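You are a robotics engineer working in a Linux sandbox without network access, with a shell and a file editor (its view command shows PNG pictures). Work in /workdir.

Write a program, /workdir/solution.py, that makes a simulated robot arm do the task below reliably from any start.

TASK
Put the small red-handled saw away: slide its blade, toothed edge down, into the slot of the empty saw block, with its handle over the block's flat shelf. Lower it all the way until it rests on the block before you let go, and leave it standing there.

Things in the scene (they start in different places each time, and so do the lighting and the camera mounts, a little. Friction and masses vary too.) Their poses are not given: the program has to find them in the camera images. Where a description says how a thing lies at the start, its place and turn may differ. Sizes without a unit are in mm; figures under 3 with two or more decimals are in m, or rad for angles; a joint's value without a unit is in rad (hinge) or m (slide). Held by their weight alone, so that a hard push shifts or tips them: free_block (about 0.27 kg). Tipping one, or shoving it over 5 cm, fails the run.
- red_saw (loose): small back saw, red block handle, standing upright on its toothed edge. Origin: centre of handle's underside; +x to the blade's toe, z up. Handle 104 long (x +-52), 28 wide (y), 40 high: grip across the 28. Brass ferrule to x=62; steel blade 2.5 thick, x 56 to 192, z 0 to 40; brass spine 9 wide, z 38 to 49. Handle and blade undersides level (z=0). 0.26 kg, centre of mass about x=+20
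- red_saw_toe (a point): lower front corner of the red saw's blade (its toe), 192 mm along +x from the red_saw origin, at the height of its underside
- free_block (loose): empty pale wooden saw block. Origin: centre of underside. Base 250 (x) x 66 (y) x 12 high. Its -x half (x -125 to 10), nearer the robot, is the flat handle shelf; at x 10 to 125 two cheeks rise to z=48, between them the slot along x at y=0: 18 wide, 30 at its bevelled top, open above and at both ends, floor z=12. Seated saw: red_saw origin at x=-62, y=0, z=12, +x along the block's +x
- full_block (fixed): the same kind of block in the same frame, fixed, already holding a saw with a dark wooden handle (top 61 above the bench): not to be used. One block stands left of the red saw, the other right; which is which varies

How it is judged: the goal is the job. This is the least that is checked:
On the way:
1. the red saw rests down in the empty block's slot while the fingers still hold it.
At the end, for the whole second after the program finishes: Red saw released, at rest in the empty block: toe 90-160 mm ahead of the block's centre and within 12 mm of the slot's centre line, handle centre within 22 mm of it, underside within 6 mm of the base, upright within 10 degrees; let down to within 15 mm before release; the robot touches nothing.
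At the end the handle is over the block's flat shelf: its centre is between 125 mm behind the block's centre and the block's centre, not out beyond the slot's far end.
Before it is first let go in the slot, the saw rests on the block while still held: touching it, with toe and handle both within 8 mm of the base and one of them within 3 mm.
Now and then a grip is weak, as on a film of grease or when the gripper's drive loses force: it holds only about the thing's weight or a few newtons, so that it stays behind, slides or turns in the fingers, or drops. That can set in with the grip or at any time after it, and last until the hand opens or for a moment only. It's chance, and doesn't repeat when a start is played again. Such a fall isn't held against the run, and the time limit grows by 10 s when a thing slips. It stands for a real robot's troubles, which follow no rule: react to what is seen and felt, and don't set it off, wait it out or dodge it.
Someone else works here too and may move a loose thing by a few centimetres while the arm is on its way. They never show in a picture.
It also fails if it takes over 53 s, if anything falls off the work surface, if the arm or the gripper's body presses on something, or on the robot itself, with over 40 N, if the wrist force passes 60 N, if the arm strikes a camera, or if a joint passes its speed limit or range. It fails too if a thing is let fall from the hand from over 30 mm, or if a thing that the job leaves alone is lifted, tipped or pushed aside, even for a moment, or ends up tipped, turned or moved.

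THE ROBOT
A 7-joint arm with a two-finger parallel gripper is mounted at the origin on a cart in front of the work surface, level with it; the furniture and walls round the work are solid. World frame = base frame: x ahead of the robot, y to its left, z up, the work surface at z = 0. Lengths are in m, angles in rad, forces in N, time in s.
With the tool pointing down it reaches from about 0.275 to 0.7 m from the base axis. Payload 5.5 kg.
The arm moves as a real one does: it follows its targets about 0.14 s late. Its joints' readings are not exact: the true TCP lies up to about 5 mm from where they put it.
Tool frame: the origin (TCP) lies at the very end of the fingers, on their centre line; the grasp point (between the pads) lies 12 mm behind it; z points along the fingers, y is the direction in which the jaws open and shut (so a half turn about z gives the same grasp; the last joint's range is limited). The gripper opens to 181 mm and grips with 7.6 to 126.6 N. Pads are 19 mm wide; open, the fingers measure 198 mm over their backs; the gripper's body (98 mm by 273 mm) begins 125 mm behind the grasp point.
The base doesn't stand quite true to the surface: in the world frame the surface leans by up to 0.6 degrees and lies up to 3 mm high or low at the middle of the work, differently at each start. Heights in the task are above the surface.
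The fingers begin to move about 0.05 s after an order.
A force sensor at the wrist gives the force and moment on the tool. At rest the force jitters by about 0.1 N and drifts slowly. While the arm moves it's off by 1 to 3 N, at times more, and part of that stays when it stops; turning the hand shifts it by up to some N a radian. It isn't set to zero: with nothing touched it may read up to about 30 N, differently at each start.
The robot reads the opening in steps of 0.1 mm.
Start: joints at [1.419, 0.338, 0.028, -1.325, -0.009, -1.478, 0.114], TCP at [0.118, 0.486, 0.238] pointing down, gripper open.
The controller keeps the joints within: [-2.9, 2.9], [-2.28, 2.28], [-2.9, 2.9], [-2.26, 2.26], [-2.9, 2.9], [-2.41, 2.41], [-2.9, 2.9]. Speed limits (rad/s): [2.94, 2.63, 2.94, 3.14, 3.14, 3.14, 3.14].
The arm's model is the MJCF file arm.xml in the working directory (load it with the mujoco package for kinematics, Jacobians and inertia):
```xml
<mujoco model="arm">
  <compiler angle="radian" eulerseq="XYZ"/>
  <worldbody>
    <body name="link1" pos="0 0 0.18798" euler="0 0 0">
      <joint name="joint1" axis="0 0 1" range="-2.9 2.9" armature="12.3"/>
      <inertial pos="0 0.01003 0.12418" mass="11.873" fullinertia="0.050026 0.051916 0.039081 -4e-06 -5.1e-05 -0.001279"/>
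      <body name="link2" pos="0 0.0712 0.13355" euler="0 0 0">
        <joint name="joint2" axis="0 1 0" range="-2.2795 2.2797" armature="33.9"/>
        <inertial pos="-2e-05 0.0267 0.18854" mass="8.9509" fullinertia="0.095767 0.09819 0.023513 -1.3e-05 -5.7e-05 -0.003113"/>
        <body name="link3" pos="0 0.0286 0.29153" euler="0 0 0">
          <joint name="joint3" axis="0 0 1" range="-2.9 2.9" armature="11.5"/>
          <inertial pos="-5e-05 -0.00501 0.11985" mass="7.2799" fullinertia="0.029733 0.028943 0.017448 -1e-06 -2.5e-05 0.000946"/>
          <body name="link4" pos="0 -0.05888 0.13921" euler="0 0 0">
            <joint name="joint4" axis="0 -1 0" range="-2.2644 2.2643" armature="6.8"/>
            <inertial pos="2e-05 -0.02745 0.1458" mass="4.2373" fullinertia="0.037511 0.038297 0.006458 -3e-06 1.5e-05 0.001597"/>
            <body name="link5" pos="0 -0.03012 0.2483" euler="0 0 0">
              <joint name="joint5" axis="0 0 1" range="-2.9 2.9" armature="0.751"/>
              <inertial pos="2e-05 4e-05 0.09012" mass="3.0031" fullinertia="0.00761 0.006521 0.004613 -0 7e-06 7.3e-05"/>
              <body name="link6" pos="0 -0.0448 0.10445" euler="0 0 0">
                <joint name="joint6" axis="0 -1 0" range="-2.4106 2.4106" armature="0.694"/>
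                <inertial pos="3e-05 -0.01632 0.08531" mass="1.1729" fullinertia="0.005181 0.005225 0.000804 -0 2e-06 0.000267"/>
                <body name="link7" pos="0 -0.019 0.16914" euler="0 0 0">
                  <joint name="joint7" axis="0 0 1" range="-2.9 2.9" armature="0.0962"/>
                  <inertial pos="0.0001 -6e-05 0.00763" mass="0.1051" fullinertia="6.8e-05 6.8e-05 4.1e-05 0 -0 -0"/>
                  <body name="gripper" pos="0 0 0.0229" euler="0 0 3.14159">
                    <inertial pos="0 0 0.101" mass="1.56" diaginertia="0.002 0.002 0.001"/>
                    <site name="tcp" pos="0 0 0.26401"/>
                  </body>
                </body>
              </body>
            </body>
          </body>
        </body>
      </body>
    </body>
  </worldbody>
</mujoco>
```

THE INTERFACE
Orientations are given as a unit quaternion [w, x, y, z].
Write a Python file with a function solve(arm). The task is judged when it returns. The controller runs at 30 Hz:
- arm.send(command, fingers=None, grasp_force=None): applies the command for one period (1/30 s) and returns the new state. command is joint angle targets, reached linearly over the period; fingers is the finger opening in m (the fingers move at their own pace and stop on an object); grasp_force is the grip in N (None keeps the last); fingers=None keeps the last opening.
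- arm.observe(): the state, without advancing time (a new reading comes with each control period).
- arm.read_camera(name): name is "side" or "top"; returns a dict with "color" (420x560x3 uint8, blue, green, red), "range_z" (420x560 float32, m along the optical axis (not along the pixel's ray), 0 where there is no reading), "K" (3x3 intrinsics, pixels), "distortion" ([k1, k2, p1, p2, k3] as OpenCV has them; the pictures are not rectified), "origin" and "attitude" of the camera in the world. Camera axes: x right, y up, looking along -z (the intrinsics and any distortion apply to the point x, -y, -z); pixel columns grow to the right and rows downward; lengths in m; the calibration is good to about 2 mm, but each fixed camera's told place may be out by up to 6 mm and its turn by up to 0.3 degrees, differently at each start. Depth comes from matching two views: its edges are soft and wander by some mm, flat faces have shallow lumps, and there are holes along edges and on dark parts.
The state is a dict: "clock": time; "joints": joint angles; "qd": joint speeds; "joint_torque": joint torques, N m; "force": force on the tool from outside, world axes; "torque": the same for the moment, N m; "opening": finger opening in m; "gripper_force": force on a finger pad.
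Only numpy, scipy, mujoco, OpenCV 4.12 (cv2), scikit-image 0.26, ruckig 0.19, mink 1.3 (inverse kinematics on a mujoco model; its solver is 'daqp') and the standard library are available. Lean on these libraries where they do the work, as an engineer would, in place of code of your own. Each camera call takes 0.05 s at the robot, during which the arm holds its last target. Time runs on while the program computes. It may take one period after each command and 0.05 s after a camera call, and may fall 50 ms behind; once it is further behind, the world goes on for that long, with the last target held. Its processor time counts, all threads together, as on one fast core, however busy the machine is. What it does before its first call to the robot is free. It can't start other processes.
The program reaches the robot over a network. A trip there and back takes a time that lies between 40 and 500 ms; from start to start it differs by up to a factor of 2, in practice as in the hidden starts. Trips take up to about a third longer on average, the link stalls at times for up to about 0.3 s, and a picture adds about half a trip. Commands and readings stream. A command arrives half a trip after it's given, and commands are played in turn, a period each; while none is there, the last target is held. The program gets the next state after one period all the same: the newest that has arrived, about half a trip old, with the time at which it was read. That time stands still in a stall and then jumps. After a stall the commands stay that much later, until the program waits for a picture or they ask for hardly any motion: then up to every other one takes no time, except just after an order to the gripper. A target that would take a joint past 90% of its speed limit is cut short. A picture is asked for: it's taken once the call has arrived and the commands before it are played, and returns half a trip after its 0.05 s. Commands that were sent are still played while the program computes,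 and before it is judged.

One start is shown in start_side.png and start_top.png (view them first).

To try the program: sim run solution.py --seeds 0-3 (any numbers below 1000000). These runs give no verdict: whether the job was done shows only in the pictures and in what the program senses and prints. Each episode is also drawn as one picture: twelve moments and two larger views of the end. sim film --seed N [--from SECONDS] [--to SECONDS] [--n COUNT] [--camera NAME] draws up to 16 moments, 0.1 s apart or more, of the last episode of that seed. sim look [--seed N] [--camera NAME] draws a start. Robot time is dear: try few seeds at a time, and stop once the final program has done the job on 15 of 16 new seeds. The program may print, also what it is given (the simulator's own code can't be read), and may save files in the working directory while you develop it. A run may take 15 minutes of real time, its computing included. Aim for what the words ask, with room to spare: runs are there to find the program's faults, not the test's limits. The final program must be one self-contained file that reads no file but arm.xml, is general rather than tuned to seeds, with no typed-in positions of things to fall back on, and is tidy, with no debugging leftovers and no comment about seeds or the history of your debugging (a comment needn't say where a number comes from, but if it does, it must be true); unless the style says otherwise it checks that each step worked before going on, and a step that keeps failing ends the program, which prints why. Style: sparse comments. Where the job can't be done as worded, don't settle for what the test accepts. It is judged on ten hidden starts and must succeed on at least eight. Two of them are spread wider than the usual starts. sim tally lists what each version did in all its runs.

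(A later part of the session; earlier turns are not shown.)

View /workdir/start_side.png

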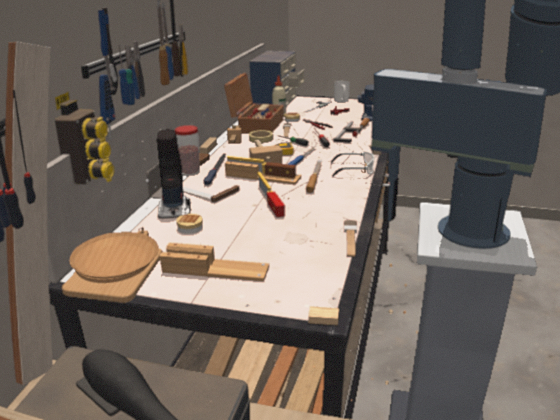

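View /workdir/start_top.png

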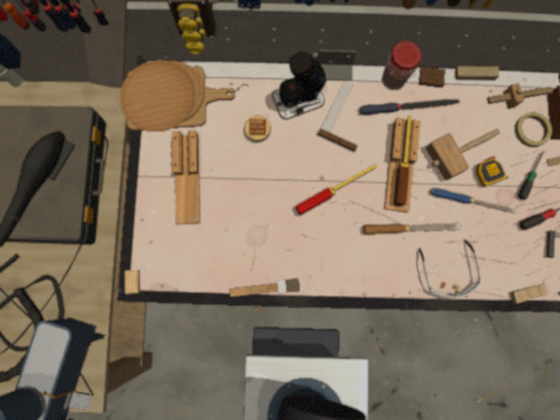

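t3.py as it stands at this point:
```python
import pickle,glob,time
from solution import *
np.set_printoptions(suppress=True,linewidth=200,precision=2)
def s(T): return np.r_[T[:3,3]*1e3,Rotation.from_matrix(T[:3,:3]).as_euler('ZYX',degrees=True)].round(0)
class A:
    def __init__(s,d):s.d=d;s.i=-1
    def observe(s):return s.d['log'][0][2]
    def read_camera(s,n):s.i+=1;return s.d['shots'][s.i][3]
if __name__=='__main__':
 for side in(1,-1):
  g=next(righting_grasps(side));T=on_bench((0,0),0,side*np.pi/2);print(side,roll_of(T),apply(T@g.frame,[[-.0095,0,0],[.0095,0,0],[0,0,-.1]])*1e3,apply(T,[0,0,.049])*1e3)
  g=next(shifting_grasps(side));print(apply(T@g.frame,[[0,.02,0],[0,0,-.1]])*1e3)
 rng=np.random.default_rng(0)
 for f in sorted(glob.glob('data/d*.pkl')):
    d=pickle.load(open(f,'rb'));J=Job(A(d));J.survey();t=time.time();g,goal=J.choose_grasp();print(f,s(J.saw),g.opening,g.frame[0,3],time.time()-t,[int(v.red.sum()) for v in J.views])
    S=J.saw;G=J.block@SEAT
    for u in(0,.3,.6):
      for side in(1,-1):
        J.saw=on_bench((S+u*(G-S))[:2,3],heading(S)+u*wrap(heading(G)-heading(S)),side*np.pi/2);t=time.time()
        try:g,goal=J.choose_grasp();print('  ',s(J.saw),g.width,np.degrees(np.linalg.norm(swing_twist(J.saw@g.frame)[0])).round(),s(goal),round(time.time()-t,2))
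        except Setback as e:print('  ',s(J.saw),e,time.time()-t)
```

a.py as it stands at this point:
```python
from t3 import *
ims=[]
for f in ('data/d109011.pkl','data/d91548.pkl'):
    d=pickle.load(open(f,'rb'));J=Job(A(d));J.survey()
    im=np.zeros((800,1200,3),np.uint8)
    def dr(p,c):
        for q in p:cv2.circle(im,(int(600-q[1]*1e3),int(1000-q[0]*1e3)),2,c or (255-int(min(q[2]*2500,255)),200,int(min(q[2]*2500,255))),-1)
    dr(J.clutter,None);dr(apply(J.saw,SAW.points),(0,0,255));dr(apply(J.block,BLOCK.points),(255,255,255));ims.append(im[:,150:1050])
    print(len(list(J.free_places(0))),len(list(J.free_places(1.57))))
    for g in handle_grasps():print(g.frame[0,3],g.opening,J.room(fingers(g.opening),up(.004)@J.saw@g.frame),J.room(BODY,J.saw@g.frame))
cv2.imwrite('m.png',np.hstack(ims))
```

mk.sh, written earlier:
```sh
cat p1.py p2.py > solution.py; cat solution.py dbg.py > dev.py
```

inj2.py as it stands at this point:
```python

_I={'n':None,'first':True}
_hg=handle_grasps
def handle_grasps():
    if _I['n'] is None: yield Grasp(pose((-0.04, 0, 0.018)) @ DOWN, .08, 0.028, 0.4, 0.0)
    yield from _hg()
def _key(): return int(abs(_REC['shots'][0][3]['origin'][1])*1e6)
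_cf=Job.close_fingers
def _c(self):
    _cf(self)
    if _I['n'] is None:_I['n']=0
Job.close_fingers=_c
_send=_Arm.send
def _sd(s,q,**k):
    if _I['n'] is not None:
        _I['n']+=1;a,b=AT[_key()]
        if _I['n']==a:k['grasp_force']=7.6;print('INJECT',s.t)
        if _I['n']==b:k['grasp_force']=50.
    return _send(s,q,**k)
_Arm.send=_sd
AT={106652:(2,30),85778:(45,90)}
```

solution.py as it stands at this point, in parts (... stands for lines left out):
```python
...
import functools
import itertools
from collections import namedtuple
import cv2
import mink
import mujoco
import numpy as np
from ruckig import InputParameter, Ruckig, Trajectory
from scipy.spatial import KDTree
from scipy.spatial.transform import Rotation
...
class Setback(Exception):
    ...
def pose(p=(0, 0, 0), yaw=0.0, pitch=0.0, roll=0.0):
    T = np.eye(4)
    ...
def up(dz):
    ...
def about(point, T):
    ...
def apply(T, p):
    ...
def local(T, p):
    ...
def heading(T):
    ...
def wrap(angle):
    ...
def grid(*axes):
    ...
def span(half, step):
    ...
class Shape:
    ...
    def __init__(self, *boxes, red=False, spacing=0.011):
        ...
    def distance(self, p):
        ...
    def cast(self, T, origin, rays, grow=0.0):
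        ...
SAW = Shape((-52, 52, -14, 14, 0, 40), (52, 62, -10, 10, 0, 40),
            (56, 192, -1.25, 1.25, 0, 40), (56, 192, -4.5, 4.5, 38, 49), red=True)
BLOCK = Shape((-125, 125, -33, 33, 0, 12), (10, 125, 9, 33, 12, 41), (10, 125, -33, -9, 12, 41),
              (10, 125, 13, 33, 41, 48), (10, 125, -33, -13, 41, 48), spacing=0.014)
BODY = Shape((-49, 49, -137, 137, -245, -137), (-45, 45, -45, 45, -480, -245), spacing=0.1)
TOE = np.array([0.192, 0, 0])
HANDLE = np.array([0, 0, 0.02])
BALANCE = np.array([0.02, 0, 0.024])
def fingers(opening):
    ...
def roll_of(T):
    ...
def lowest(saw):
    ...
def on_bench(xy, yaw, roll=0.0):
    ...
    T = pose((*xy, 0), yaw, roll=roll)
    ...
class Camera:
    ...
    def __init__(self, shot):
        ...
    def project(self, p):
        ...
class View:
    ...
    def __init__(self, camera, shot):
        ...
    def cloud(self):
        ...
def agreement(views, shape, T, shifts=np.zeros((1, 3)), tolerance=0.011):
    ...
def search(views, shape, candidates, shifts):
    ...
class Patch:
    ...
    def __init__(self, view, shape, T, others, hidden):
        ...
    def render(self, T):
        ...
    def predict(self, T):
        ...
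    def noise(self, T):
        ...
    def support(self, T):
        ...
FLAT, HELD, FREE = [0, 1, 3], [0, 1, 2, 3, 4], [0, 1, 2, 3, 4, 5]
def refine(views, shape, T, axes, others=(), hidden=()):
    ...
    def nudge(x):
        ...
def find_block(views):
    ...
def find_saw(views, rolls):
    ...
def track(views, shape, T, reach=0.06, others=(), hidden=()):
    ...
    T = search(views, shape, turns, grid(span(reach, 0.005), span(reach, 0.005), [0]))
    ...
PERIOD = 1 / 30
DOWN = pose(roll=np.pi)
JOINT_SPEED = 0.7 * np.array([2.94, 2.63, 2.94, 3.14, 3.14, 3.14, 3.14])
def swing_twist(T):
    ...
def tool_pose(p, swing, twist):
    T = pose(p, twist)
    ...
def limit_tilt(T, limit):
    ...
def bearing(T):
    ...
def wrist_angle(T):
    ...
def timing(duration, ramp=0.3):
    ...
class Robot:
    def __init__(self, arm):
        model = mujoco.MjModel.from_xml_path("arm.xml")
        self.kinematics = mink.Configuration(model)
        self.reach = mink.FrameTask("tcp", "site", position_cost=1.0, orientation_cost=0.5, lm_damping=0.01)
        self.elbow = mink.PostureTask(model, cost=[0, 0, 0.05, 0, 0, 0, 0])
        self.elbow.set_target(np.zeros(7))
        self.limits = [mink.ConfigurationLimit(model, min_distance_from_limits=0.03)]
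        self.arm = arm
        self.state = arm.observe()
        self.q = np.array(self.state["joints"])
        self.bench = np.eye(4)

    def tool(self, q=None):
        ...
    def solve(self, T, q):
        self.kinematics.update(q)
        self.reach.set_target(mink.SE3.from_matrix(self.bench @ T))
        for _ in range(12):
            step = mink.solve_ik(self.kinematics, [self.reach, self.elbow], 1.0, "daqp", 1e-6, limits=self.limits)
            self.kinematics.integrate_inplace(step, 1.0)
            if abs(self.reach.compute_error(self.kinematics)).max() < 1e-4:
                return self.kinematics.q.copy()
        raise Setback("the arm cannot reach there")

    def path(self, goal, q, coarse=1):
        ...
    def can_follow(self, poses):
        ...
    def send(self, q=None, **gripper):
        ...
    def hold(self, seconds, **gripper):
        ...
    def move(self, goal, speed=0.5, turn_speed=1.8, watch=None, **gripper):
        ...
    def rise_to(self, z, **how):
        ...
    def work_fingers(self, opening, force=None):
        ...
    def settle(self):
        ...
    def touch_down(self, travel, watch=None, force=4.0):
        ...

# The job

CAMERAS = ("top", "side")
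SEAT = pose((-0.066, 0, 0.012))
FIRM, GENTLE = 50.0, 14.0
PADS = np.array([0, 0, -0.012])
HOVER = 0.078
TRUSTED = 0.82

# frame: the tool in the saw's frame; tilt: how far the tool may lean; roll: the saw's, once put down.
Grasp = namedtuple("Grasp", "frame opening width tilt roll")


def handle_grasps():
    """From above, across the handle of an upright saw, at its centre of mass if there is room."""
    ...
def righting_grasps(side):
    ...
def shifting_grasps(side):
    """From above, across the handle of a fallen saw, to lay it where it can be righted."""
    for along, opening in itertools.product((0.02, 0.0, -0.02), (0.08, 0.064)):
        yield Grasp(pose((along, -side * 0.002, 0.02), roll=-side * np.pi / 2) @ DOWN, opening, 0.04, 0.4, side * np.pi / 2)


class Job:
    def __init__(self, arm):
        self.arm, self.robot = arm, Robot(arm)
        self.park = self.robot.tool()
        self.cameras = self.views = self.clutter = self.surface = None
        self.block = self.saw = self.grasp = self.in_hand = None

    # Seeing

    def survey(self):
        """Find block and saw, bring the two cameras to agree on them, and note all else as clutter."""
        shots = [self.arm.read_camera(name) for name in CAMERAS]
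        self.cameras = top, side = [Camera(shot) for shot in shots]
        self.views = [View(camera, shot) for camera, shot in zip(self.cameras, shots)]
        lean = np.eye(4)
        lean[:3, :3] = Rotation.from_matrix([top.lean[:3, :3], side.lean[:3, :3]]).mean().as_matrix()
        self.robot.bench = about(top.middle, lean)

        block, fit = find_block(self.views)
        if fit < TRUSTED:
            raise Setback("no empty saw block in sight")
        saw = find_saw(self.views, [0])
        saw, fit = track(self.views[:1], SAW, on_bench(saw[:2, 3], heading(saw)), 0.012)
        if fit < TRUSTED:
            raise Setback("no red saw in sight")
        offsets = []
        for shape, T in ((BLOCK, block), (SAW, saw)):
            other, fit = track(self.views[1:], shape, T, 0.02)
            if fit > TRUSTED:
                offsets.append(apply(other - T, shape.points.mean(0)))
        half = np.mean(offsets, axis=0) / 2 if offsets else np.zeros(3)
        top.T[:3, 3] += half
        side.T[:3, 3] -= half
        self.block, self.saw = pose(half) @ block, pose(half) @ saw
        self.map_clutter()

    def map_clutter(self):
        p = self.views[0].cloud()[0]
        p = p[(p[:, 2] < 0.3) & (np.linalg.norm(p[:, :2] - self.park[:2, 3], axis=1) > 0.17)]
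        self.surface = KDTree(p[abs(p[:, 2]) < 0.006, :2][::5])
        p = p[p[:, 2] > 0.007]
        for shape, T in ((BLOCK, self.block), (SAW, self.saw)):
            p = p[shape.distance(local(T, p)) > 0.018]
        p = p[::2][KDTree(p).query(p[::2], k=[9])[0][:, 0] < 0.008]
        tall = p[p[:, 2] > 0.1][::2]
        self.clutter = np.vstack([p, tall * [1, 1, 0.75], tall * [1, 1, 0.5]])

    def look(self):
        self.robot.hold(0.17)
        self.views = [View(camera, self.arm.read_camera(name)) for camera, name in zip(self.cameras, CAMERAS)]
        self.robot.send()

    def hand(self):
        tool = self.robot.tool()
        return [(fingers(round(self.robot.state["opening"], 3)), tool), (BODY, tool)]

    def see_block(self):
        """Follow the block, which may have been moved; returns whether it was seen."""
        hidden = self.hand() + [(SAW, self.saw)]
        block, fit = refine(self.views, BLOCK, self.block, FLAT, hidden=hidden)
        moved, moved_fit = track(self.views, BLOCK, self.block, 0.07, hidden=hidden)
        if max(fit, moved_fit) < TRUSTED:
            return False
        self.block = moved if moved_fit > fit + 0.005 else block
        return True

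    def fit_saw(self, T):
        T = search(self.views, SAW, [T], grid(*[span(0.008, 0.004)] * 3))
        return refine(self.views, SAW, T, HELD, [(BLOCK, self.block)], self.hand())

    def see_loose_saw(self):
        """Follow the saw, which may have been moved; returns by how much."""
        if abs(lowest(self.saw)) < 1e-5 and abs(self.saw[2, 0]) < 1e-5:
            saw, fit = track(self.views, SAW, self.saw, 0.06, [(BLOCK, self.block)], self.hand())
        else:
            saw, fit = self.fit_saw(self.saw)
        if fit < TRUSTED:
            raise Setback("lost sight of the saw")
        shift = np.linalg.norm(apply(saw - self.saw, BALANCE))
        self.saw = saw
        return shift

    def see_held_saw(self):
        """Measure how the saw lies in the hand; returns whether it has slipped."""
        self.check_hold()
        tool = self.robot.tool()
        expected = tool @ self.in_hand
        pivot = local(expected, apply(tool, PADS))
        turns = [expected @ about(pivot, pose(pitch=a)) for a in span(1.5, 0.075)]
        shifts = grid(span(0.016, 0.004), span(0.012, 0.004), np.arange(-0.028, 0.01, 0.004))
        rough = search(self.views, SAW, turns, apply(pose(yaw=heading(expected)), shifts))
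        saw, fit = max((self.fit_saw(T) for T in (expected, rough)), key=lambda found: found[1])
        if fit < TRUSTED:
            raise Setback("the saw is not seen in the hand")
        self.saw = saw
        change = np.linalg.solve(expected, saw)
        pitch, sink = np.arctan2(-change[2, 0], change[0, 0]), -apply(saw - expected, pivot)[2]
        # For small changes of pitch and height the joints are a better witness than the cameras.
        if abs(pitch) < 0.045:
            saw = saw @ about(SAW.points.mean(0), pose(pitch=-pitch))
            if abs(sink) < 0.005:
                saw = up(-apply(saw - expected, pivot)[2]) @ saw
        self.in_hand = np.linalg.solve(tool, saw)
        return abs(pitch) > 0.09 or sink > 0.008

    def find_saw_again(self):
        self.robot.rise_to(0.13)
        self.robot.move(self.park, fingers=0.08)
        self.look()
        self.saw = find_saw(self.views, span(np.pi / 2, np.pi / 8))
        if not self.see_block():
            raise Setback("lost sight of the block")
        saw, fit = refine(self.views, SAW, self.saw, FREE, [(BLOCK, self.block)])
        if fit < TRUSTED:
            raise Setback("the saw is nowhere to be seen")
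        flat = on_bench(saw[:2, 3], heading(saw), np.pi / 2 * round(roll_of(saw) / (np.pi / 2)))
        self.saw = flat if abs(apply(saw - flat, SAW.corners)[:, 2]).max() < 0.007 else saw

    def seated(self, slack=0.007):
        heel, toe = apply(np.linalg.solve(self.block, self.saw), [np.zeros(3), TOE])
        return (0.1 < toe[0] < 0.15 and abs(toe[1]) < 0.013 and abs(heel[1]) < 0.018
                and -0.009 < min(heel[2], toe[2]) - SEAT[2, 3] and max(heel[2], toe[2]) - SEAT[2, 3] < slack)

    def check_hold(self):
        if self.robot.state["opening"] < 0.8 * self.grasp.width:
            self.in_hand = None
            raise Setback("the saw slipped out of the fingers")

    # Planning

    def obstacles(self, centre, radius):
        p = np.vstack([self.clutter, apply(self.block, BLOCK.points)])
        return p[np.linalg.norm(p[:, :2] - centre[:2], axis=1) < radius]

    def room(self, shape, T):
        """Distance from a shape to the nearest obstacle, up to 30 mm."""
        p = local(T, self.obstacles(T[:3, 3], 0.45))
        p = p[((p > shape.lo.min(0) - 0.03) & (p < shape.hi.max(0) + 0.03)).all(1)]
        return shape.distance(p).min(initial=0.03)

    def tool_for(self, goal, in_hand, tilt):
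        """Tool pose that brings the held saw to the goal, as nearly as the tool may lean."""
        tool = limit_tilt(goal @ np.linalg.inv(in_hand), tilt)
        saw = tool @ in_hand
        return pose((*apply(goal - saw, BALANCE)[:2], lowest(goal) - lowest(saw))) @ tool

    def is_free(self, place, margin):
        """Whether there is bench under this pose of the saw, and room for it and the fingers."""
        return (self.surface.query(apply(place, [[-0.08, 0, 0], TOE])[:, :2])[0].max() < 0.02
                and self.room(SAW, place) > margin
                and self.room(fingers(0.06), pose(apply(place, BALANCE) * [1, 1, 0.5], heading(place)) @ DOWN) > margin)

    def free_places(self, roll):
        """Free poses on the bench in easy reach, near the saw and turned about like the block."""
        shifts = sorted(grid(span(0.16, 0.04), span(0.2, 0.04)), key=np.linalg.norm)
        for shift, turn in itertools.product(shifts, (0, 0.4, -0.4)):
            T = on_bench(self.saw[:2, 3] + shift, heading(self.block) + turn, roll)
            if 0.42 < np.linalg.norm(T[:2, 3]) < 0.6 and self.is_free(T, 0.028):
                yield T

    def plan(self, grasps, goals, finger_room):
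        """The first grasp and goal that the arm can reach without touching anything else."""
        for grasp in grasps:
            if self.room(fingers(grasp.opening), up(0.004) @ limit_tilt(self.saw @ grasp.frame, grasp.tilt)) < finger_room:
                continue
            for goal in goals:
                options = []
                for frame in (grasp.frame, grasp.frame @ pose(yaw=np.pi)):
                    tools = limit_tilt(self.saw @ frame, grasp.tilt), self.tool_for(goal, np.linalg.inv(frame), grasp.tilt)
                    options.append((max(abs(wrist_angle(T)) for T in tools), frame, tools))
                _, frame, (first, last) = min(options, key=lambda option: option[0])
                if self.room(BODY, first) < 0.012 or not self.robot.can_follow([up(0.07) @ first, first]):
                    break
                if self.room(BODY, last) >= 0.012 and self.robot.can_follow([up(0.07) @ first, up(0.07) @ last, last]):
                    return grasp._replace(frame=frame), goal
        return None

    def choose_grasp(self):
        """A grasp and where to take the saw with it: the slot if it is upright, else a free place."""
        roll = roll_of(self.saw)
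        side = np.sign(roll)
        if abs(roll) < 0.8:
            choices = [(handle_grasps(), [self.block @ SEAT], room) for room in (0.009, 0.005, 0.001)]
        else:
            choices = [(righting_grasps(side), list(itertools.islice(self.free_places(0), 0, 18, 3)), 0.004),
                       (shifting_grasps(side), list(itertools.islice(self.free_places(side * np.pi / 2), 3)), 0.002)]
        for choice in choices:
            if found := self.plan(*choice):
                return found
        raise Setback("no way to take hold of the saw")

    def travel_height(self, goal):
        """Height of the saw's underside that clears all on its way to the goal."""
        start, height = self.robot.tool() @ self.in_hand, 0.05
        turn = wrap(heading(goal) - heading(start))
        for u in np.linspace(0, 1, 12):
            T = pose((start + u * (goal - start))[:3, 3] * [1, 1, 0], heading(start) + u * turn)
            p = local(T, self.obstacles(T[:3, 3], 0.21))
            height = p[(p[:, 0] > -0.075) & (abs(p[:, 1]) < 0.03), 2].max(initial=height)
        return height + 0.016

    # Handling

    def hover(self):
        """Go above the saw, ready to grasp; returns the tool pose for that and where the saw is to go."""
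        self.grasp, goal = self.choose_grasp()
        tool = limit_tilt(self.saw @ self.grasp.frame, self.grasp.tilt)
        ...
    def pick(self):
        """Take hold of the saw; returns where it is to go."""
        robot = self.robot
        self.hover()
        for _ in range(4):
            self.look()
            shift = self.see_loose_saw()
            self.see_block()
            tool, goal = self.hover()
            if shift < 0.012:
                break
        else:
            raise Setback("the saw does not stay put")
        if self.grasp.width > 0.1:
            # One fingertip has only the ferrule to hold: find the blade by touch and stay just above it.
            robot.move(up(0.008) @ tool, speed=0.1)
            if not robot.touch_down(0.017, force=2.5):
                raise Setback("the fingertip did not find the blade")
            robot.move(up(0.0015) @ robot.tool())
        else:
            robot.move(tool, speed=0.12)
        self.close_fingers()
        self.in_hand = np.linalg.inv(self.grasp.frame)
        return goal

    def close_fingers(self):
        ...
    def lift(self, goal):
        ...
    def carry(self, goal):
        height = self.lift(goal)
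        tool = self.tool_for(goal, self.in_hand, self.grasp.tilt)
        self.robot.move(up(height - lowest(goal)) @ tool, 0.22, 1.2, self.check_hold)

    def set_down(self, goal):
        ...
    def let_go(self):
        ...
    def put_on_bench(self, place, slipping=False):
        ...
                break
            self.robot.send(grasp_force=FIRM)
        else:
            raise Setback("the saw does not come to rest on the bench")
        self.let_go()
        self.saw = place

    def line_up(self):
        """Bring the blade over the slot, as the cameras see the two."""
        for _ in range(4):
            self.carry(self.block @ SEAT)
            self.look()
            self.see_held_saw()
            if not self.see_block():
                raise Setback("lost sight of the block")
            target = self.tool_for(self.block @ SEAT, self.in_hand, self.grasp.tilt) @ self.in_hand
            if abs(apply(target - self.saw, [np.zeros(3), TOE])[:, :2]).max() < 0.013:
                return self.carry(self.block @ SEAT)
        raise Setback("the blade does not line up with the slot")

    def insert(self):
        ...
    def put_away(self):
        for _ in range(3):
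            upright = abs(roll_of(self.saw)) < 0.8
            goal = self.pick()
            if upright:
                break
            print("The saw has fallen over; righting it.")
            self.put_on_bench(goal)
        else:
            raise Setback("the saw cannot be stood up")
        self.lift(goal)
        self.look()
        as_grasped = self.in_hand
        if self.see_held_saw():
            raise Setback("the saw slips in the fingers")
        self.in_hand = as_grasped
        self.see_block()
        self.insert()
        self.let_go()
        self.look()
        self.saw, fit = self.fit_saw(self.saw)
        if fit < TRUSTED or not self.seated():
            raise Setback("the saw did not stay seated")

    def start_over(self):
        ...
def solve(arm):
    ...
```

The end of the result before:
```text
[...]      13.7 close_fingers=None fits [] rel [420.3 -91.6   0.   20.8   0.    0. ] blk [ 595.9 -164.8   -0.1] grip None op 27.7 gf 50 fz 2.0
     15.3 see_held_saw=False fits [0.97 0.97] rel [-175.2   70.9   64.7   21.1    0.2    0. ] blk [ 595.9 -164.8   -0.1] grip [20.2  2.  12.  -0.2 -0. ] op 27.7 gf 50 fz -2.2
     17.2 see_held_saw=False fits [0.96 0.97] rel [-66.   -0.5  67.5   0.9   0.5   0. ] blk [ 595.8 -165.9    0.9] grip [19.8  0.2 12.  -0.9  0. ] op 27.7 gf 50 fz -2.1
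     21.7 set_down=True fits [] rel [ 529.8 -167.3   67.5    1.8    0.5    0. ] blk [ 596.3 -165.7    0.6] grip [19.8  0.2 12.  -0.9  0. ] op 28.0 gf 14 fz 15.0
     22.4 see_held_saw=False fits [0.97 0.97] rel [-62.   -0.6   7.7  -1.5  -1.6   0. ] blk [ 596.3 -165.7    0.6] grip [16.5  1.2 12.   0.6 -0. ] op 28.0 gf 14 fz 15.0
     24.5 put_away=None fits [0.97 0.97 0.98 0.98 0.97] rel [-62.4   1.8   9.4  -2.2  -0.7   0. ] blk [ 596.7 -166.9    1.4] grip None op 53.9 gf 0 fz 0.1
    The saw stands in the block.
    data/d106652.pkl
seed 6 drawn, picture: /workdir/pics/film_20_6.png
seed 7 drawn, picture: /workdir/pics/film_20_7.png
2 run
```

```bash
cd /workdir; python - <<'E'
s=open('p2.py').read()
s=s.replace('''        self.look()
        as_grasped = self.in_hand
        if self.see_held_saw():
            raise Setback("the saw slips in the fingers")
        self.in_hand = as_grasped
        self.see_block()
        self.insert()
''','''        as_grasped = self.in_hand
        self.confirm_hold()
        self.in_hand = as_grasped
        self.come_alongside()
        self.insert()
''')
s=s.replace('''    def line_up(self):''','''    def confirm_hold(self):
        self.look()
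        if self.see_held_saw():
            raise Setback("the saw slips in the fingers")
        self.see_block()

    def come_alongside(self):
        """Turn the saw and bring it beside the block, so that a toe that sags on the way cannot shove it."""
        goal = self.block @ SEAT
        along, across, _ = local(goal, self.saw[:3, 3])
        if abs(across) < ALONGSIDE:
            return
        turned = goal @ pose((min(along, 0), across, 0))
        tool = up(0.06) @ self.tool_for(turned, self.in_hand, self.grasp.tilt)
        if abs(wrap(heading(goal) - heading(self.saw))) > 0.3 and self.robot.can_follow([tool]):
            self.carry(turned)
        self.carry(goal @ pose((0, np.sign(across) * ALONGSIDE, 0)))
        self.confirm_hold()

    def line_up(self):''')
s=s.replace("HOVER = 0.078\n","HOVER = 0.078\nALONGSIDE = 0.09\n")
open('p2.py','w').write(s)
E
sh mk.sh; sed -i 's/85778:(45,90)/85778:(45,100)/' inj2.py; cat dev.py inj2.py > dev_inj.py; sim run dev_inj.py --seeds 6; sim run dev.py --seeds 10-17 | grep -v "see_loose\|survey\|drawn\|close_f"
```

```text
seed 6: ran (36.82 s, 0.73 s of it while the program computed)
  peaks (forces smoothed over 0.04 s; joint_speed as a share of its limit): {'wrist_N': 30.45, 'joint_speed': 0.51}
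  printed:
      0.0 survey=None fits [1.   1.   1.   0.99] rel [429.9 -79.3   0.   70.7   0.    0. ] blk [615.9 178.6   4.5] grip None op 180.8 gf 0 fz 0.8
      3.5 see_loose_saw=0.0021 fits [1.] rel [428.  -78.1   0.   70.4   0.    0. ] blk [615.9 178.6   4.5] grip None op 80.0 gf 0 fz 0.5
      5.5 close_fingers=None fits [] rel [428.  -78.1   0.   70.4   0.    0. ] blk [616.6 178.    4.5] grip None op 27.8 gf 50 fz 3.3
      7.4 see_held_saw=False fits [0.97 0.97] rel [-204.1 -245.7   63.9   68.3   -0.4   -0. ] blk [616.6 178.    4.5] grip [-36.4   7.3  18.   -2.4  -0. ] op 27.8 gf 50 fz -2.5
    INJECT 7.8833
     11.3 see_held_saw=True fits [0.7  0.99] rel [-78.6 -91.1  57.3  -0.6  17.9   0. ] blk [616.6 177.6   4.3] grip [-34.3   0.8  17.    0.6 -17.9] op 27.7 gf 50 fz -0.7
    Setback: the saw slips in the fingers.
     17.3 set_down=True fits [] rel [545.1  80.8  57.3   3.7  17.9   0. ] blk [616.6 177.6   4.3] grip [-34.3   0.8  17.    0.6 -17.9] op 28.0 gf 14 fz 26.7
     18.2 see_held_saw=False fits [0.99 0.99] rel [-77.3 -88.3  -1.3  -0.3  -0.1   0. ] blk [616.6 177.6   4.3] grip [-35.6  -1.8  17.    0.3 -17.9] op 28.0 gf 14 fz 26.4
     19.6 put_on_bench=None fits [0.99 0.99] rel [545.1  80.8   0.    3.7   0.    0. ] blk [616.6 177.6   4.3] grip None op 53.9 gf 0 fz 3.3
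     21.4 see_loose_saw=0.0026 fits [1.] rel [545.1  83.4   0.    3.8   0.    0. ] blk [616.6 177.6   4.3] grip None op 80.0 gf 0 fz 1.0
     23.4 close_fingers=None fits [] rel [545.1  83.4   0.    3.8   0.    0. ] blk [617.5 176.5   4.1] grip None op 27.7 gf 50 fz 3.2
     25.3 see_held_saw=False fits [0.98 0.99] rel [-77.  -86.8  65.7  -0.8   0.1  -0. ] blk [617.5 176.5   4.1] grip [18.1 -0.7 12.   0.5  0. ] op 27.7 gf 50 fz -2.2
     27.1 see_held_saw=False fits [0.97 0.97] rel [-62.6   0.5  66.6  -0.7   0.2  -0. ] blk [618.  176.1   4.1] grip [16.5 -0.4 12.   0.7 -0. ] op 27.7 gf 50 fz -2.5
     32.0 set_down=True fits [] rel [555.5 172.1  66.6   3.5   0.2  -0. ] blk [617.6 176.7   3.9] grip [16.5 -0.4 12.   0.7 -0. ] op 28.0 gf 14 fz 27.6
     32.9 see_held_saw=False fits [0.99 0.99] rel [-65.5   1.6  10.4  -0.8   0.1   0. ] blk [617.6 176.7   3.9] grip [16.  -1.7 12.   1.5 -0. ] op 28.0 gf 14 fz 30.3
     35.3 put_away=None fits [0.99 0.99 1.   1.   0.99] rel [-64.4   2.9  11.2  -1.3   0.4   0. ] blk [616.9 175.9   4.2] grip None op 53.9 gf 0 fz 0.6
    The saw stands in the block.
    data/d85778.pkl
seed 6 drawn, picture: /workdir/pics/film_21_6.png
1 run
seed 10: ran (27.74 s, 0.82 s of it while the program computed)
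  peaks (forces smoothed over 0.04 s; joint_speed as a share of its limit): {'wrist_N': 9.52, 'joint_speed': 0.36}
  printed:
    Setback: the saw slipped out of the fingers.
      8.5 find_saw_again=None fits [1. 1. 1.] rel [478.3 174.7   0.   20.8   0.    0. ] blk [576.3 356.9  -1.6] grip None op 80.0 gf 0 fz 5.7
     14.5 see_held_saw=False fits [0.98 0.98] rel [ -94.8 -180.4   64.1   22.9   -0.5   -0. ] blk [576.4 357.   -1.9] grip [21.1 -4.2 12.  -0.1  0. ] op 27.7 gf 50 fz 2.3
     17.1 see_held_saw=False fits [0.99 0.99] rel [-68.8 -84.6  66.1  -0.5  -0.5  -0. ] blk [576.8 357.1  -1.7] grip [23.  -5.2 12.   0.5 -0. ] op 27.7 gf 50 fz 2.6
     18.9 see_held_saw=False fits [0.99 0.99] rel [-65.9   1.2  66.3   0.1   0.4  -0. ] blk [577.  357.9  -1.8] grip [22.7 -6.4 12.   0.3 -0. ] op 27.7 gf 50 fz 2.3
     23.4 set_down=True fits [] rel [511.2 361.2  66.3  -1.7   0.4  -0. ] blk [576.  357.2  -1.8] grip [22.7 -6.4 12.   0.3 -0. ] op 28.0 gf 14 fz 12.9
     24.1 see_held_saw=False fits [0.99 0.99] rel [-66.    0.9  10.1  -0.2   0.3   0. ] blk [576.  357.2  -1.8] grip [22.6 -7.3 12.   0.5 -0. ] op 28.0 gf 14 fz 13.8
     26.3 put_away=None fits [0.99 0.99 1.   1.   1.  ] rel [-67.5   1.5   8.4  -0.3  -0.7   0. ] blk [577.1 356.9  -1.8] grip None op 53.9 gf 0 fz 5.0
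    The saw stands in the block.
    data/d97987.pkl
seed 11: ran (17.9 s, 0.67 s of it while the program computed)
  peaks (forces smoothed over 0.04 s; joint_speed as a share of its limit): {'wrist_N': 15.62, 'joint_speed': 0.41}
  printed:
      6.4 see_held_saw=False fits [0.97 0.97] rel [-129.  -188.2   65.4    8.1   -0.3    0. ] blk [572.4 227.9  -4.3] grip [20.9  1.2 12.   0.6 -0. ] op 27.7 gf 50 fz -5.2
      8.1 see_held_saw=False fits [0.99 0.99] rel [-65.8 -90.   67.3  -0.8  -0.4   0. ] blk [572.2 227.9  -4.7] grip [19.9  0.3 12.   0.8 -0. ] op 27.7 gf 50 fz -5.3
      9.8 see_held_saw=False fits [0.99 0.99] rel [-68.1   1.   65.1   0.6  -0.1   0. ] blk [572.6 227.5  -4.2] grip [22.1 -1.  12.   0.2 -0. ] op 27.7 gf 50 fz -5.3
     13.8 set_down=True fits [] rel [504.8 233.5  65.1  -3.7  -0.1   0. ] blk [572.4 227.7  -4.5] grip [22.1 -1.  12.   0.2 -0. ] op 28.0 gf 14 fz 11.6
     14.5 see_held_saw=False fits [1. 1.] rel [-64.7   1.    9.8  -0.   -0.2  -0. ] blk [572.4 227.7  -4.5] grip [20.8 -1.9 12.   0.3 -0. ] op 28.0 gf 14 fz 11.2
     16.5 put_away=None fits [1.   1.   0.99 0.99 0.99] rel [-64.7   0.9  10.   -0.3   0.1  -0. ] blk [572.1 227.7  -4.7] grip None op 53.9 gf 0 fz -3.2
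    The saw stands in the block.
    data/d109716.pkl
seed 12: ran (21.48 s, 0.68 s of it while the program computed)
  peaks (forces smoothed over 0.04 s; joint_speed as a share of its limit): {'wrist_N': 13.09, 'joint_speed': 0.4}
  printed:
      7.1 see_held_saw=False fits [0.99 0.99] rel [  38.7  244.1   63.3 -114.4    0.2    0. ] blk [ 640.2 -248.2   -1.8] grip [18.5 -3.1 12.  -0.1 -0. ] op 27.7 gf 50 fz -3.5
     11.2 see_held_saw=False fits [0.98 0.97] rel [-56.   90.8  63.7   0.1   0.3   0. ] blk [ 641.2 -248.1   -1.9] grip [ 9.9 -0.8 12.  -0.1  0. ] op 27.7 gf 50 fz -4.3
     12.9 see_held_saw=False fits [0.93 0.94] rel [-67.3  -1.7  60.7  -0.1  -0.8  -0. ] blk [ 643.9 -247.1   -1.2] grip [11.6  0.9 16.4 -0.1  0. ] op 27.7 gf 50 fz -4.1
     17.4 set_down=True fits [] rel [ 576.5 -247.3   60.7   -1.3   -0.8   -0. ] blk [ 643.5 -246.2   -1.3] grip [11.6  0.9 16.4 -0.1  0. ] op 28.0 gf 14 fz 10.5
     18.1 see_held_saw=False fits [0.98 0.98] rel [-63.4   1.7  13.3   0.5  -0.7   0. ] blk [ 643.5 -246.2   -1.3] grip [ 9.3 -0.9 16.4 -0.6 -0. ] op 28.0 gf 14 fz 10.5
     20.1 put_away=None fits [0.98 0.98 0.97 0.97 0.97] rel [-63.2   3.4  13.3  -0.7  -0.7   0. ] blk [ 643.4 -246.3   -1.3] grip None op 53.9 gf 0 fz -1.9
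    The saw stands in the block.
    data/d105611.pkl
seed 13: ran (33.38 s, 0.74 s of it while the program computed)
  peaks (forces smoothed over 0.04 s; joint_speed as a share of its limit): {'wrist_N': 24.54, 'joint_speed': 0.44}; upsets: ['red_saw was moved 32 mm at 2.5 s']
  printed:
    Setback: the saw slipped out of the fingers.
     11.7 find_saw_again=None fits [0.99 0.99 0.99] rel [ 650.9  129.4    0.  -147.6    0.     0. ] blk [ 588.7 -151.4    0.7] grip None op 80.0 gf 0 fz 3.2
     18.6 see_held_saw=False fits [0.98 0.98] rel [  66.8  278.    63.4 -149.1   -0.4    0. ] blk [ 588.5 -151.9    1. ] grip [19.3 -2.1 12.   0.8  0. ] op 27.7 gf 50 fz 0.7
     23.6 see_held_saw=False fits [0.98 0.98] rel [-58.9  87.6  65.5   0.2  -1.4  -0. ] blk [ 588.4 -151.5    0.7] grip [13.5  2.4 12.  -0.2 -0. ] op 27.7 gf 50 fz 0.6
     25.2 see_held_saw=False fits [0.97 0.97] rel [-64.6   0.2  65.5  -1.   -0.   -0. ] blk [ 588.4 -151.4    1.1] grip [12.   2.4 12.   0.8 -0. ] op 27.7 gf 50 fz 0.3
     29.2 set_down=True fits [] rel [ 523.9 -152.4   65.5    0.    -0.    -0. ] blk [ 590.1 -152.1    1.2] grip [12.   2.4 12.   0.8 -0. ] op 28.0 gf 14 fz 19.0
     29.9 see_held_saw=False fits [0.98 0.98] rel [-66.7   0.4  11.   -0.5   0.2  -0. ] blk [ 590.1 -152.1    1.2] grip [12.6  2.1 12.   1.4 -0. ] op 28.0 gf 14 fz 27.0
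     31.9 put_away=None fits [0.98 0.98 0.99 0.99 0.99] rel [-66.3  -1.8  10.8   1.5   0.1  -0. ] blk [ 589.3 -151.9    0. ] grip None op 53.9 gf 0 fz 3.2
    The saw stands in the block.
    data/d89182.pkl
seed 14: ran (22.57 s, 0.62 s of it while the program computed)
  peaks (forces smoothed over 0.04 s; joint_speed as a share of its limit): {'wrist_N': 22.89, 'joint_speed': 0.38}
  printed:
      7.5 see_held_saw=False fits [0.98 0.98] rel [ 63.7 203.6  65.2 131.4   0.2  -0. ] blk [ 572.1 -184.7   16.6] grip [  17.6    3.4   12.  -179.8   -0. ] op 27.7 gf 50 fz -4.8
     11.0 see_held_saw=False fits [0.97 0.97] rel [-49.6  88.2  66.7   0.6  -0.5   0. ] blk [ 571.6 -184.6   16.7] grip [  3.9   1.7  12.  179.4   0. ] op 27.7 gf 50 fz -4.2
     12.9 see_held_saw=False fits [0.95 0.95] rel [-66.   -0.4  65.6   0.3  -1.1  -0. ] blk [ 572.2 -185.    16. ] grip [  4.4   2.1  12.  179.1   0. ] op 27.7 gf 50 fz -4.5
     17.6 set_down=True fits [] rel [ 508.8 -203.5   65.6   16.2   -1.1   -0. ] blk [ 573.3 -184.    16.1] grip [  4.4   2.1  12.  179.1   0. ] op 28.0 gf 14 fz 17.2
     18.6 see_held_saw=False fits [0.98 0.98] rel [-65.9   1.3   9.5  -2.1  -0.7  -0. ] blk [ 573.3 -184.    16.1] grip [   4.5    1.    12.  -178.8    0. ] op 28.0 gf 14 fz 20.8
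     21.1 put_away=None fits [0.98 0.98 0.97 0.97 0.98] rel [-64.2   2.9   9.3  -2.8  -1.2   0. ] blk [ 573.3 -184.5   16. ] grip None op 53.9 gf 0 fz -1.3
    The saw stands in the block.
    data/d107574.pkl
seed 15: ran (20.07 s, 0.68 s of it while the program computed)
  peaks (forces smoothed over 0.04 s; joint_speed as a share of its limit): {'wrist_N': 5.43, 'joint_speed': 0.47}
  printed:
      7.0 see_held_saw=False fits [0.98 0.98] rel [ 101.  -316.7   64.2  108.9    0.2    0. ] blk [556.2 268.1  -4.4] grip [20.2  2.5 12.   0.   0. ] op 27.7 gf 50 fz -0.7
     11.3 see_held_saw=False fits [0.98 0.98] rel [-66.5 -87.3  64.9  -1.   -1.    0. ] blk [556.  268.3  -4.4] grip [20.9 -2.4 12.   1.  -0. ] op 27.7 gf 50 fz -0.6
     13.1 see_held_saw=False fits [0.97 0.97] rel [-65.    1.5  65.4   0.2  -0.7  -0. ] blk [555.7 269.3  -4.4] grip [20.2 -3.9 12.   0.8 -0. ] op 27.7 gf 50 fz -0.3
     15.8 set_down=True fits [] rel [491.  275.8  65.4  -4.2  -0.7  -0. ] blk [556.  269.   -4.5] grip [20.2 -3.9 12.   0.8 -0. ] op 28.0 gf 14 fz 3.3
     16.5 see_held_saw=True fits [0.99 0.99] rel [-66.    1.   11.3  -0.2   0.3  -0. ] blk [556.  269.   -4.5] grip [20.1 -4.8 20.8  1.1 -0. ] op 28.0 gf 14 fz 3.0
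     18.6 put_away=None fits [0.99 0.99 1.   1.   1.  ] rel [-66.1   0.3  10.5  -0.5   0.1  -0. ] blk [555.8 268.9  -4.2] grip None op 53.9 gf 0 fz 3.0
    The saw stands in the block.
    data/d81150.pkl
seed 16: ran (21.67 s, 0.58 s of it while the program computed)
  peaks (forces smoothed over 0.04 s; joint_speed as a share of its limit): {'wrist_N': 13.07, 'joint_speed': 0.41}; upsets: ['red_saw was moved 20 mm at 1.9 s']
  printed:
      7.9 see_held_saw=False fits [0.99 0.99] rel [-128.7  234.6   64.6  -56.1   -0.5   -0. ] blk [ 587.  -205.1    2.9] grip [19.8  2.9 12.   0.2 -0. ] op 27.7 gf 50 fz -0.1
     11.2 see_held_saw=False fits [0.97 0.97] rel [-71.6  85.1  67.7  -0.    0.3   0. ] blk [ 587.  -205.     2.7] grip [25.5  4.9 12.   0.   0. ] op 27.7 gf 50 fz 0.5
     12.9 see_held_saw=False fits [0.97 0.97] rel [-65.   -0.3  67.   -0.2   0.6  -0. ] blk [ 586.5 -204.2    2.4] grip [24.3  5.2 12.   0.2 -0. ] op 27.7 gf 50 fz 0.5
     17.3 set_down=True fits [] rel [ 521.5 -207.2   67.     2.2    0.6   -0. ] blk [ 586.7 -203.8    3.1] grip [24.3  5.2 12.   0.2 -0. ] op 28.0 gf 14 fz 14.9
     18.1 see_held_saw=False fits [0.99 0.99] rel [-66.5  -0.8  12.1  -0.3  -0.8  -0. ] blk [ 586.7 -203.8    3.1] grip [25.   6.2 12.   0.5 -0. ] op 28.0 gf 14 fz 16.0
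     20.2 put_away=None fits [0.99 0.99 0.99 0.99 0.97] rel [-66.4   0.   13.   -0.3  -0.8  -0. ] blk [ 586.6 -204.6    3.3] grip None op 53.9 gf 0 fz 3.5
    The saw stands in the block.
    data/d107531.pkl
seed 17: ran (22.85 s, 0.58 s of it while the program computed)
  peaks (forces smoothed over 0.04 s; joint_speed as a share of its limit): {'wrist_N': 20.53, 'joint_speed': 0.49}
  printed:
      7.3 see_held_saw=False fits [0.93 0.88] rel [-156.8 -214.1   63.9  101.3   -0.5    0. ] blk [663.4 264.6   3.8] grip [27.6 -2.5 12.   1.7 -0. ] op 27.7 gf 50 fz -6.0
     11.4 see_held_saw=False fits [0.99 0.99] rel [-72.1 -89.6  64.5  -0.5  -1.8  -0. ] blk [662.9 265.1   3.7] grip [26.9 -0.1 12.   0.5 -0. ] op 27.7 gf 50 fz -5.9
     13.3 see_held_saw=False fits [0.99 0.99] rel [-66.8   1.8  66.8   0.2  -1.1   0. ] blk [663.  264.5   4.1] grip [28.  -2.  12.   0.4 -0. ] op 27.7 gf 50 fz -5.6
     18.1 set_down=True fits [] rel [596.3 261.6  66.8   4.2  -1.1   0. ] blk [663.5 264.6   3.6] grip [28.  -2.  12.   0.4 -0. ] op 28.0 gf 14 fz 8.5
     19.0 see_held_saw=False fits [0.99 0.99] rel [-64.4  -0.3   9.3  -0.6   0.5  -0. ] blk [663.5 264.6   3.6] grip [26.2 -1.5 12.   0.9 -0. ] op 28.0 gf 14 fz 17.9
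     21.4 put_away=None fits [0.99 0.99 0.97 0.96 0.99] rel [-65.5   2.4  10.3  -1.8   1.4  -0. ] blk [663.3 263.4   4.3] grip None op 53.9 gf 0 fz -2.2
    The saw stands in the block.
    data/d104485.pkl
8 run
```

```bash
cd /workdir; python - <<'E'
s=open('p2.py').read()
a=s.index("    def travel_height(");b=s.index("    # Handling")
s=s[:a]+'''    def travel_height(self, goal):
        """Height of the saw's underside that clears all on its way to the goal."""
        height = 0.05
        for q in self.robot.path(up(height) @ self.tool_for(goal, self.in_hand, self.grasp.tilt), self.robot.q, 3)[0]:
            saw = self.robot.tool(q) @ self.in_hand
            p = local(pose(saw[:3, 3] * [1, 1, 0], heading(saw)), self.obstacles(saw[:3, 3], 0.21))
            height = p[(p[:, 0] > -0.075) & (abs(p[:, 1]) < 0.035), 2].max(initial=height)
        return height + 0.016

'''+s[b:]
s=s.replace('''        self.lift(goal)
        as_grasped''','''        self.lift(self.saw)
        as_grasped''')
open('p2.py','w').write(s)
E
sh mk.sh; cat > a.py <<'E'
from t3 import *
d=pickle.load(open('data/d104485.pkl','rb'))
im=np.hstack([d['shots'][k][3]['color'][80:300,100:420] for k in(2,3,4,5)]);cv2.imwrite('m.png',cv2.resize(im,None,fx=1.5,fy=1.5))
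J=Job(A(d));J.survey();J.clutter=J.clutter[J.clutter[:,0]>.8];R=J.robot;q0=R.q.copy()
bad=0;n=0
for bx,by,bh in((.6,.17,.25),(.56,-.1,-.2),(.68,.42,0),(.5,-.25,.4)):
  for sx,sy in((.42,.0),(.65,.1),(.55,.25)):
    o=[]
    for h in np.radians(np.arange(140,225,10)):
        J.block=pose((bx,by,0),bh);J.saw=on_bench((sx,sy),h);R.q=q0;n+=1
        if J.room(SAW,J.saw)<.02:o.append('.');continue
        try:
            g,goal=J.choose_grasp();T=J.saw@g.frame;p=R.path(up(.06)@T,q0)[0];p2=R.path(up(.06)@goal@g.frame,p[-1])[0];o.append(f'{p[-1][6]:.1f}/{p2[-1][6]:.1f}/{p[-1][2]:.1f}')
        except Setback as e:o.append('XXX');bad+=1
    print(o)
print(bad,n)
E
python a.py
```

View /workdir/m.png

```text
['-2.3/0.1/0.0', '-2.5/0.1/0.0', '-2.7/0.1/0.0', '-2.8/0.1/0.0', 'XXX', 'XXX', 'XXX', '2.7/0.1/-0.0', '2.5/0.1/-0.0']
['.', '.', '.', '.', '.', 'XXX', 'XXX', '.', '.']
['.', '.', '.', '-2.4/0.1/0.0', '-2.6/0.1/0.0', '-2.8/0.1/0.0', 'XXX', 'XXX', '.']
['.', '.', '.', '-2.8/0.1/0.0', 'XXX', 'XXX', 'XXX', '2.7/0.1/-0.0', '2.5/0.1/-0.0']
['-2.2/0.1/0.0', '-2.4/0.1/0.0', '-2.5/0.1/0.0', '-2.7/0.1/0.0', 'XXX', 'XXX', 'XXX', '2.8/0.1/-0.0', '2.7/0.1/-0.0']
['-1.9/0.1/0.0', '-2.1/0.1/0.0', '-2.3/0.1/0.0', '-2.4/0.1/0.0', '-2.6/0.1/0.0', '-2.8/0.1/0.0', 'XXX', 'XXX', 'XXX']
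['-2.3/0.7/0.0', '0.6/-2.5/-0.0', '0.5/-2.5/-0.0', '0.3/-2.5/-0.0', '0.1/-2.5/0.0', '-0.1/-2.5/0.0', '-0.2/-2.5/0.0', '-0.4/-2.5/0.0', '2.5/0.7/-0.0']
['-2.2/0.7/0.0', '-2.4/0.7/0.0', '0.6/-2.5/0.0', '0.4/-2.5/0.0', '0.2/-2.5/0.0', '0.1/-2.5/0.0', '-0.1/-2.5/0.0', '-0.3/-2.5/0.0', '-0.5/-2.5/0.0']
['-1.9/0.7/0.0', '-2.1/0.7/0.0', '-2.3/0.7/0.0', '-2.5/0.7/0.0', '0.5/-2.5/-0.0', '0.3/-2.5/-0.0', '0.2/-2.5/0.0', '-0.0/-2.5/0.0', '-0.2/-2.5/0.0']
['0.8/2.3/-0.0', '0.7/2.3/-0.0', '0.5/2.3/-0.0', '0.3/2.3/0.0', '0.1/2.3/0.0', '-0.1/2.3/0.0', '-0.2/2.3/0.0', '-0.4/2.3/0.0', '-0.6/2.3/0.0']
['0.9/2.3/0.0', '0.8/2.3/0.0', '0.6/2.3/0.0', '0.4/2.3/0.0', '0.2/2.3/0.0', '0.1/2.3/0.0', '-0.1/2.3/0.0', '-0.3/2.3/0.0', '-0.5/2.3/0.0']
['-1.9/-0.8/0.0', '-2.1/-0.8/0.0', '0.9/2.3/-0.0', '0.7/2.3/-0.0', '0.5/2.3/-0.0', '0.3/2.3/-0.0', '0.2/2.3/-0.0', '-0.0/2.3/0.0', '-0.2/2.3/0.0']
16 108
```

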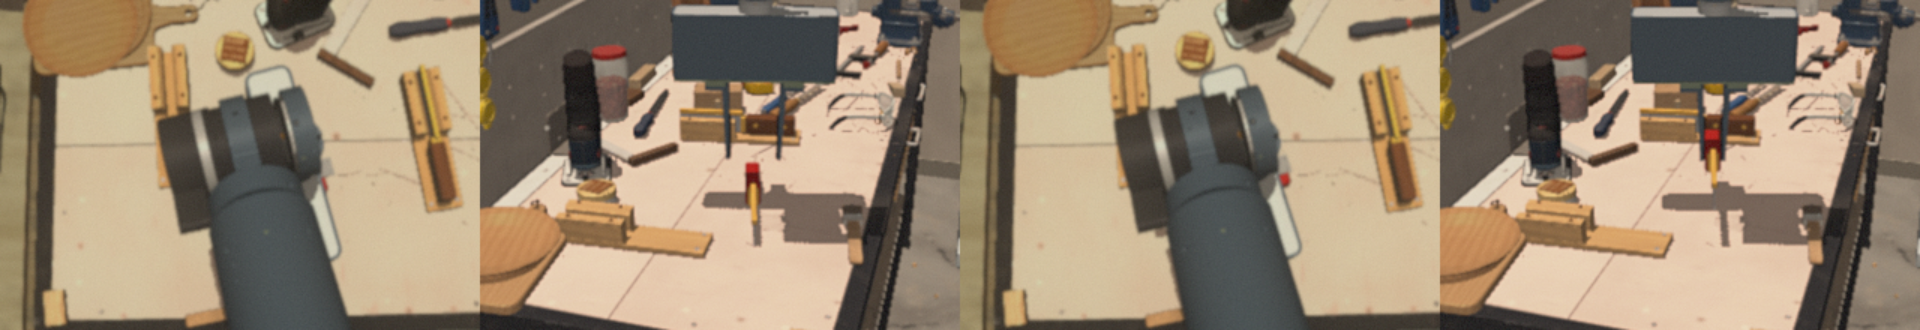

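```bash
cd /workdir; python - <<'E'
s=open('p2.py').read()
s=s.replace("cost=[0, 0, 0.05, 0, 0, 0, 0]","cost=[0, 0, 0.003, 0, 0, 0, 0]").replace('"daqp", 1e-6','"daqp", 1e-8').replace("for _ in range(12):\n            step","for _ in range(20):\n            step")
s=s.replace('''        if fit < TRUSTED:
            raise Setback("the saw is not seen in the hand")''','''        if fit < PLAUSIBLE:
            raise Setback("the saw is not seen in the hand")''').replace("TRUSTED = 0.82","TRUSTED, PLAUSIBLE = 0.8, 0.68")
open('p2.py','w').write(s)
E
sh mk.sh; cat >> a.py <<'E'
J.block=pose((.6,.17,0),.25);J.saw=on_bench((.42,0),np.pi);R.q=q0;g,goal=J.choose_grasp();p=R.path(up(.06)@J.saw@g.frame,q0)[0];print(p[-12:]);print(R.path(J.saw@g.frame,p[-1])[0])
E
python a.py
```

```text
['-2.3/0.1/0.0', '-2.5/0.1/0.0', '-2.7/0.1/0.0', '-2.8/0.1/0.0', '0.1/-2.9/-0.0', '2.9/0.1/-0.5', '2.9/0.1/-0.1', '2.7/0.1/-0.0', '2.5/0.1/-0.0']
['.', '.', '.', '.', '.', '0.1/-2.9/0.0', '2.9/0.1/-0.3', '.', '.']
['.', '.', '.', '-2.4/0.1/0.0', '-2.6/0.1/0.0', '-2.8/0.1/0.0', '-2.9/0.1/0.2', '-2.9/0.1/0.7', '.']
['.', '.', '.', '-2.8/0.1/0.0', '0.1/-2.9/-0.0', '2.9/0.1/-0.5', '2.9/0.1/-0.1', '2.7/0.1/-0.0', '2.5/0.1/-0.0']
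['-2.2/0.1/0.0', '-2.4/0.1/0.0', '-2.5/0.1/0.0', '-2.7/0.1/0.0', '-2.9/0.1/0.1', '0.1/-2.9/0.0', '2.9/0.1/-0.3', '2.8/0.1/-0.0', '2.7/0.1/-0.0']
['-1.9/0.1/0.0', '-2.1/0.1/0.0', '-2.3/0.1/0.0', '-2.4/0.1/0.0', '-2.6/0.1/0.0', '-2.8/0.1/0.0', '-2.9/0.1/0.2', '-2.9/0.1/0.7', '2.9/0.1/-0.2']
['-2.3/0.7/0.0', '0.6/-2.5/-0.0', '0.5/-2.5/-0.0', '0.3/-2.5/-0.0', '0.1/-2.5/-0.0', '-0.1/-2.5/-0.0', '-0.2/-2.5/-0.0', '-0.4/-2.5/-0.0', '2.5/0.7/-0.0']
['-2.2/0.7/0.0', '-2.4/0.7/0.0', '0.6/-2.5/0.0', '0.4/-2.5/0.0', '0.2/-2.5/0.0', '0.1/-2.5/0.0', '-0.1/-2.5/0.0', '-0.3/-2.5/0.0', '-0.5/-2.5/0.0']
['-1.9/0.7/0.0', '-2.1/0.7/0.0', '-2.3/0.7/0.0', '-2.5/0.7/0.0', '0.5/-2.5/-0.0', '0.3/-2.5/-0.0', '0.2/-2.5/-0.0', '-0.0/-2.5/0.0', '-0.2/-2.5/0.0']
['0.8/2.3/-0.0', '0.7/2.3/-0.0', '0.5/2.3/-0.0', '0.3/2.3/-0.0', '0.1/2.3/-0.0', '-0.1/2.3/-0.0', '-0.2/2.3/-0.0', '-0.4/2.3/-0.0', '-0.6/2.3/-0.0']
['0.9/2.3/0.0', '0.8/2.3/0.0', '0.6/2.3/0.0', '0.4/2.3/0.0', '0.2/2.3/0.0', '0.1/2.3/0.0', '-0.1/2.3/0.0', '-0.3/2.3/0.0', '-0.5/2.3/0.0']
['-1.9/-0.8/0.0', '-2.1/-0.8/0.0', '0.9/2.3/-0.0', '0.7/2.3/-0.0', '0.5/2.3/-0.0', '0.3/2.3/-0.0', '0.2/2.3/-0.0', '-0.0/2.3/-0.0', '-0.2/2.3/0.0']
0 108
[[ 0.56  0.09 -0.02 -2.    0.01 -1.04  0.16]
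 [ 0.51  0.1  -0.02 -2.    0.01 -1.03  0.16]
 [ 0.47  0.12 -0.02 -2.    0.01 -1.02  0.15]
 [ 0.43  0.13 -0.02 -2.    0.01 -1.01  0.14]
 [ 0.39  0.14 -0.02 -2.    0.01 -1.    0.14]
 [ 0.35  0.16 -0.02 -2.    0.01 -0.99  0.13]
 [ 0.3   0.17 -0.   -1.99  0.01 -0.98  0.13]
 [ 0.26  0.19 -0.   -1.99  0.01 -0.97  0.13]
 [ 0.23  0.2  -0.   -1.98  0.01 -0.96  0.12]
 [ 0.19  0.22 -0.   -1.97  0.01 -0.95  0.12]
 [ 0.16  0.24 -0.   -1.96  0.01 -0.94  0.12]
 [ 0.12  0.26 -0.   -1.94  0.01 -0.93  0.12]]
[[ 0.12  0.26 -0.   -1.94  0.01 -0.93  0.12]
 [ 0.12  0.28  0.   -1.96  0.01 -0.9   0.12]
 [ 0.12  0.3   0.   -1.98  0.01 -0.86  0.12]
 [ 0.12  0.32  0.   -1.99  0.01 -0.83  0.12]
 [ 0.12  0.34  0.   -2.    0.01 -0.79  0.12]
 [ 0.13  0.36  0.   -2.02  0.01 -0.76  0.12]]
```

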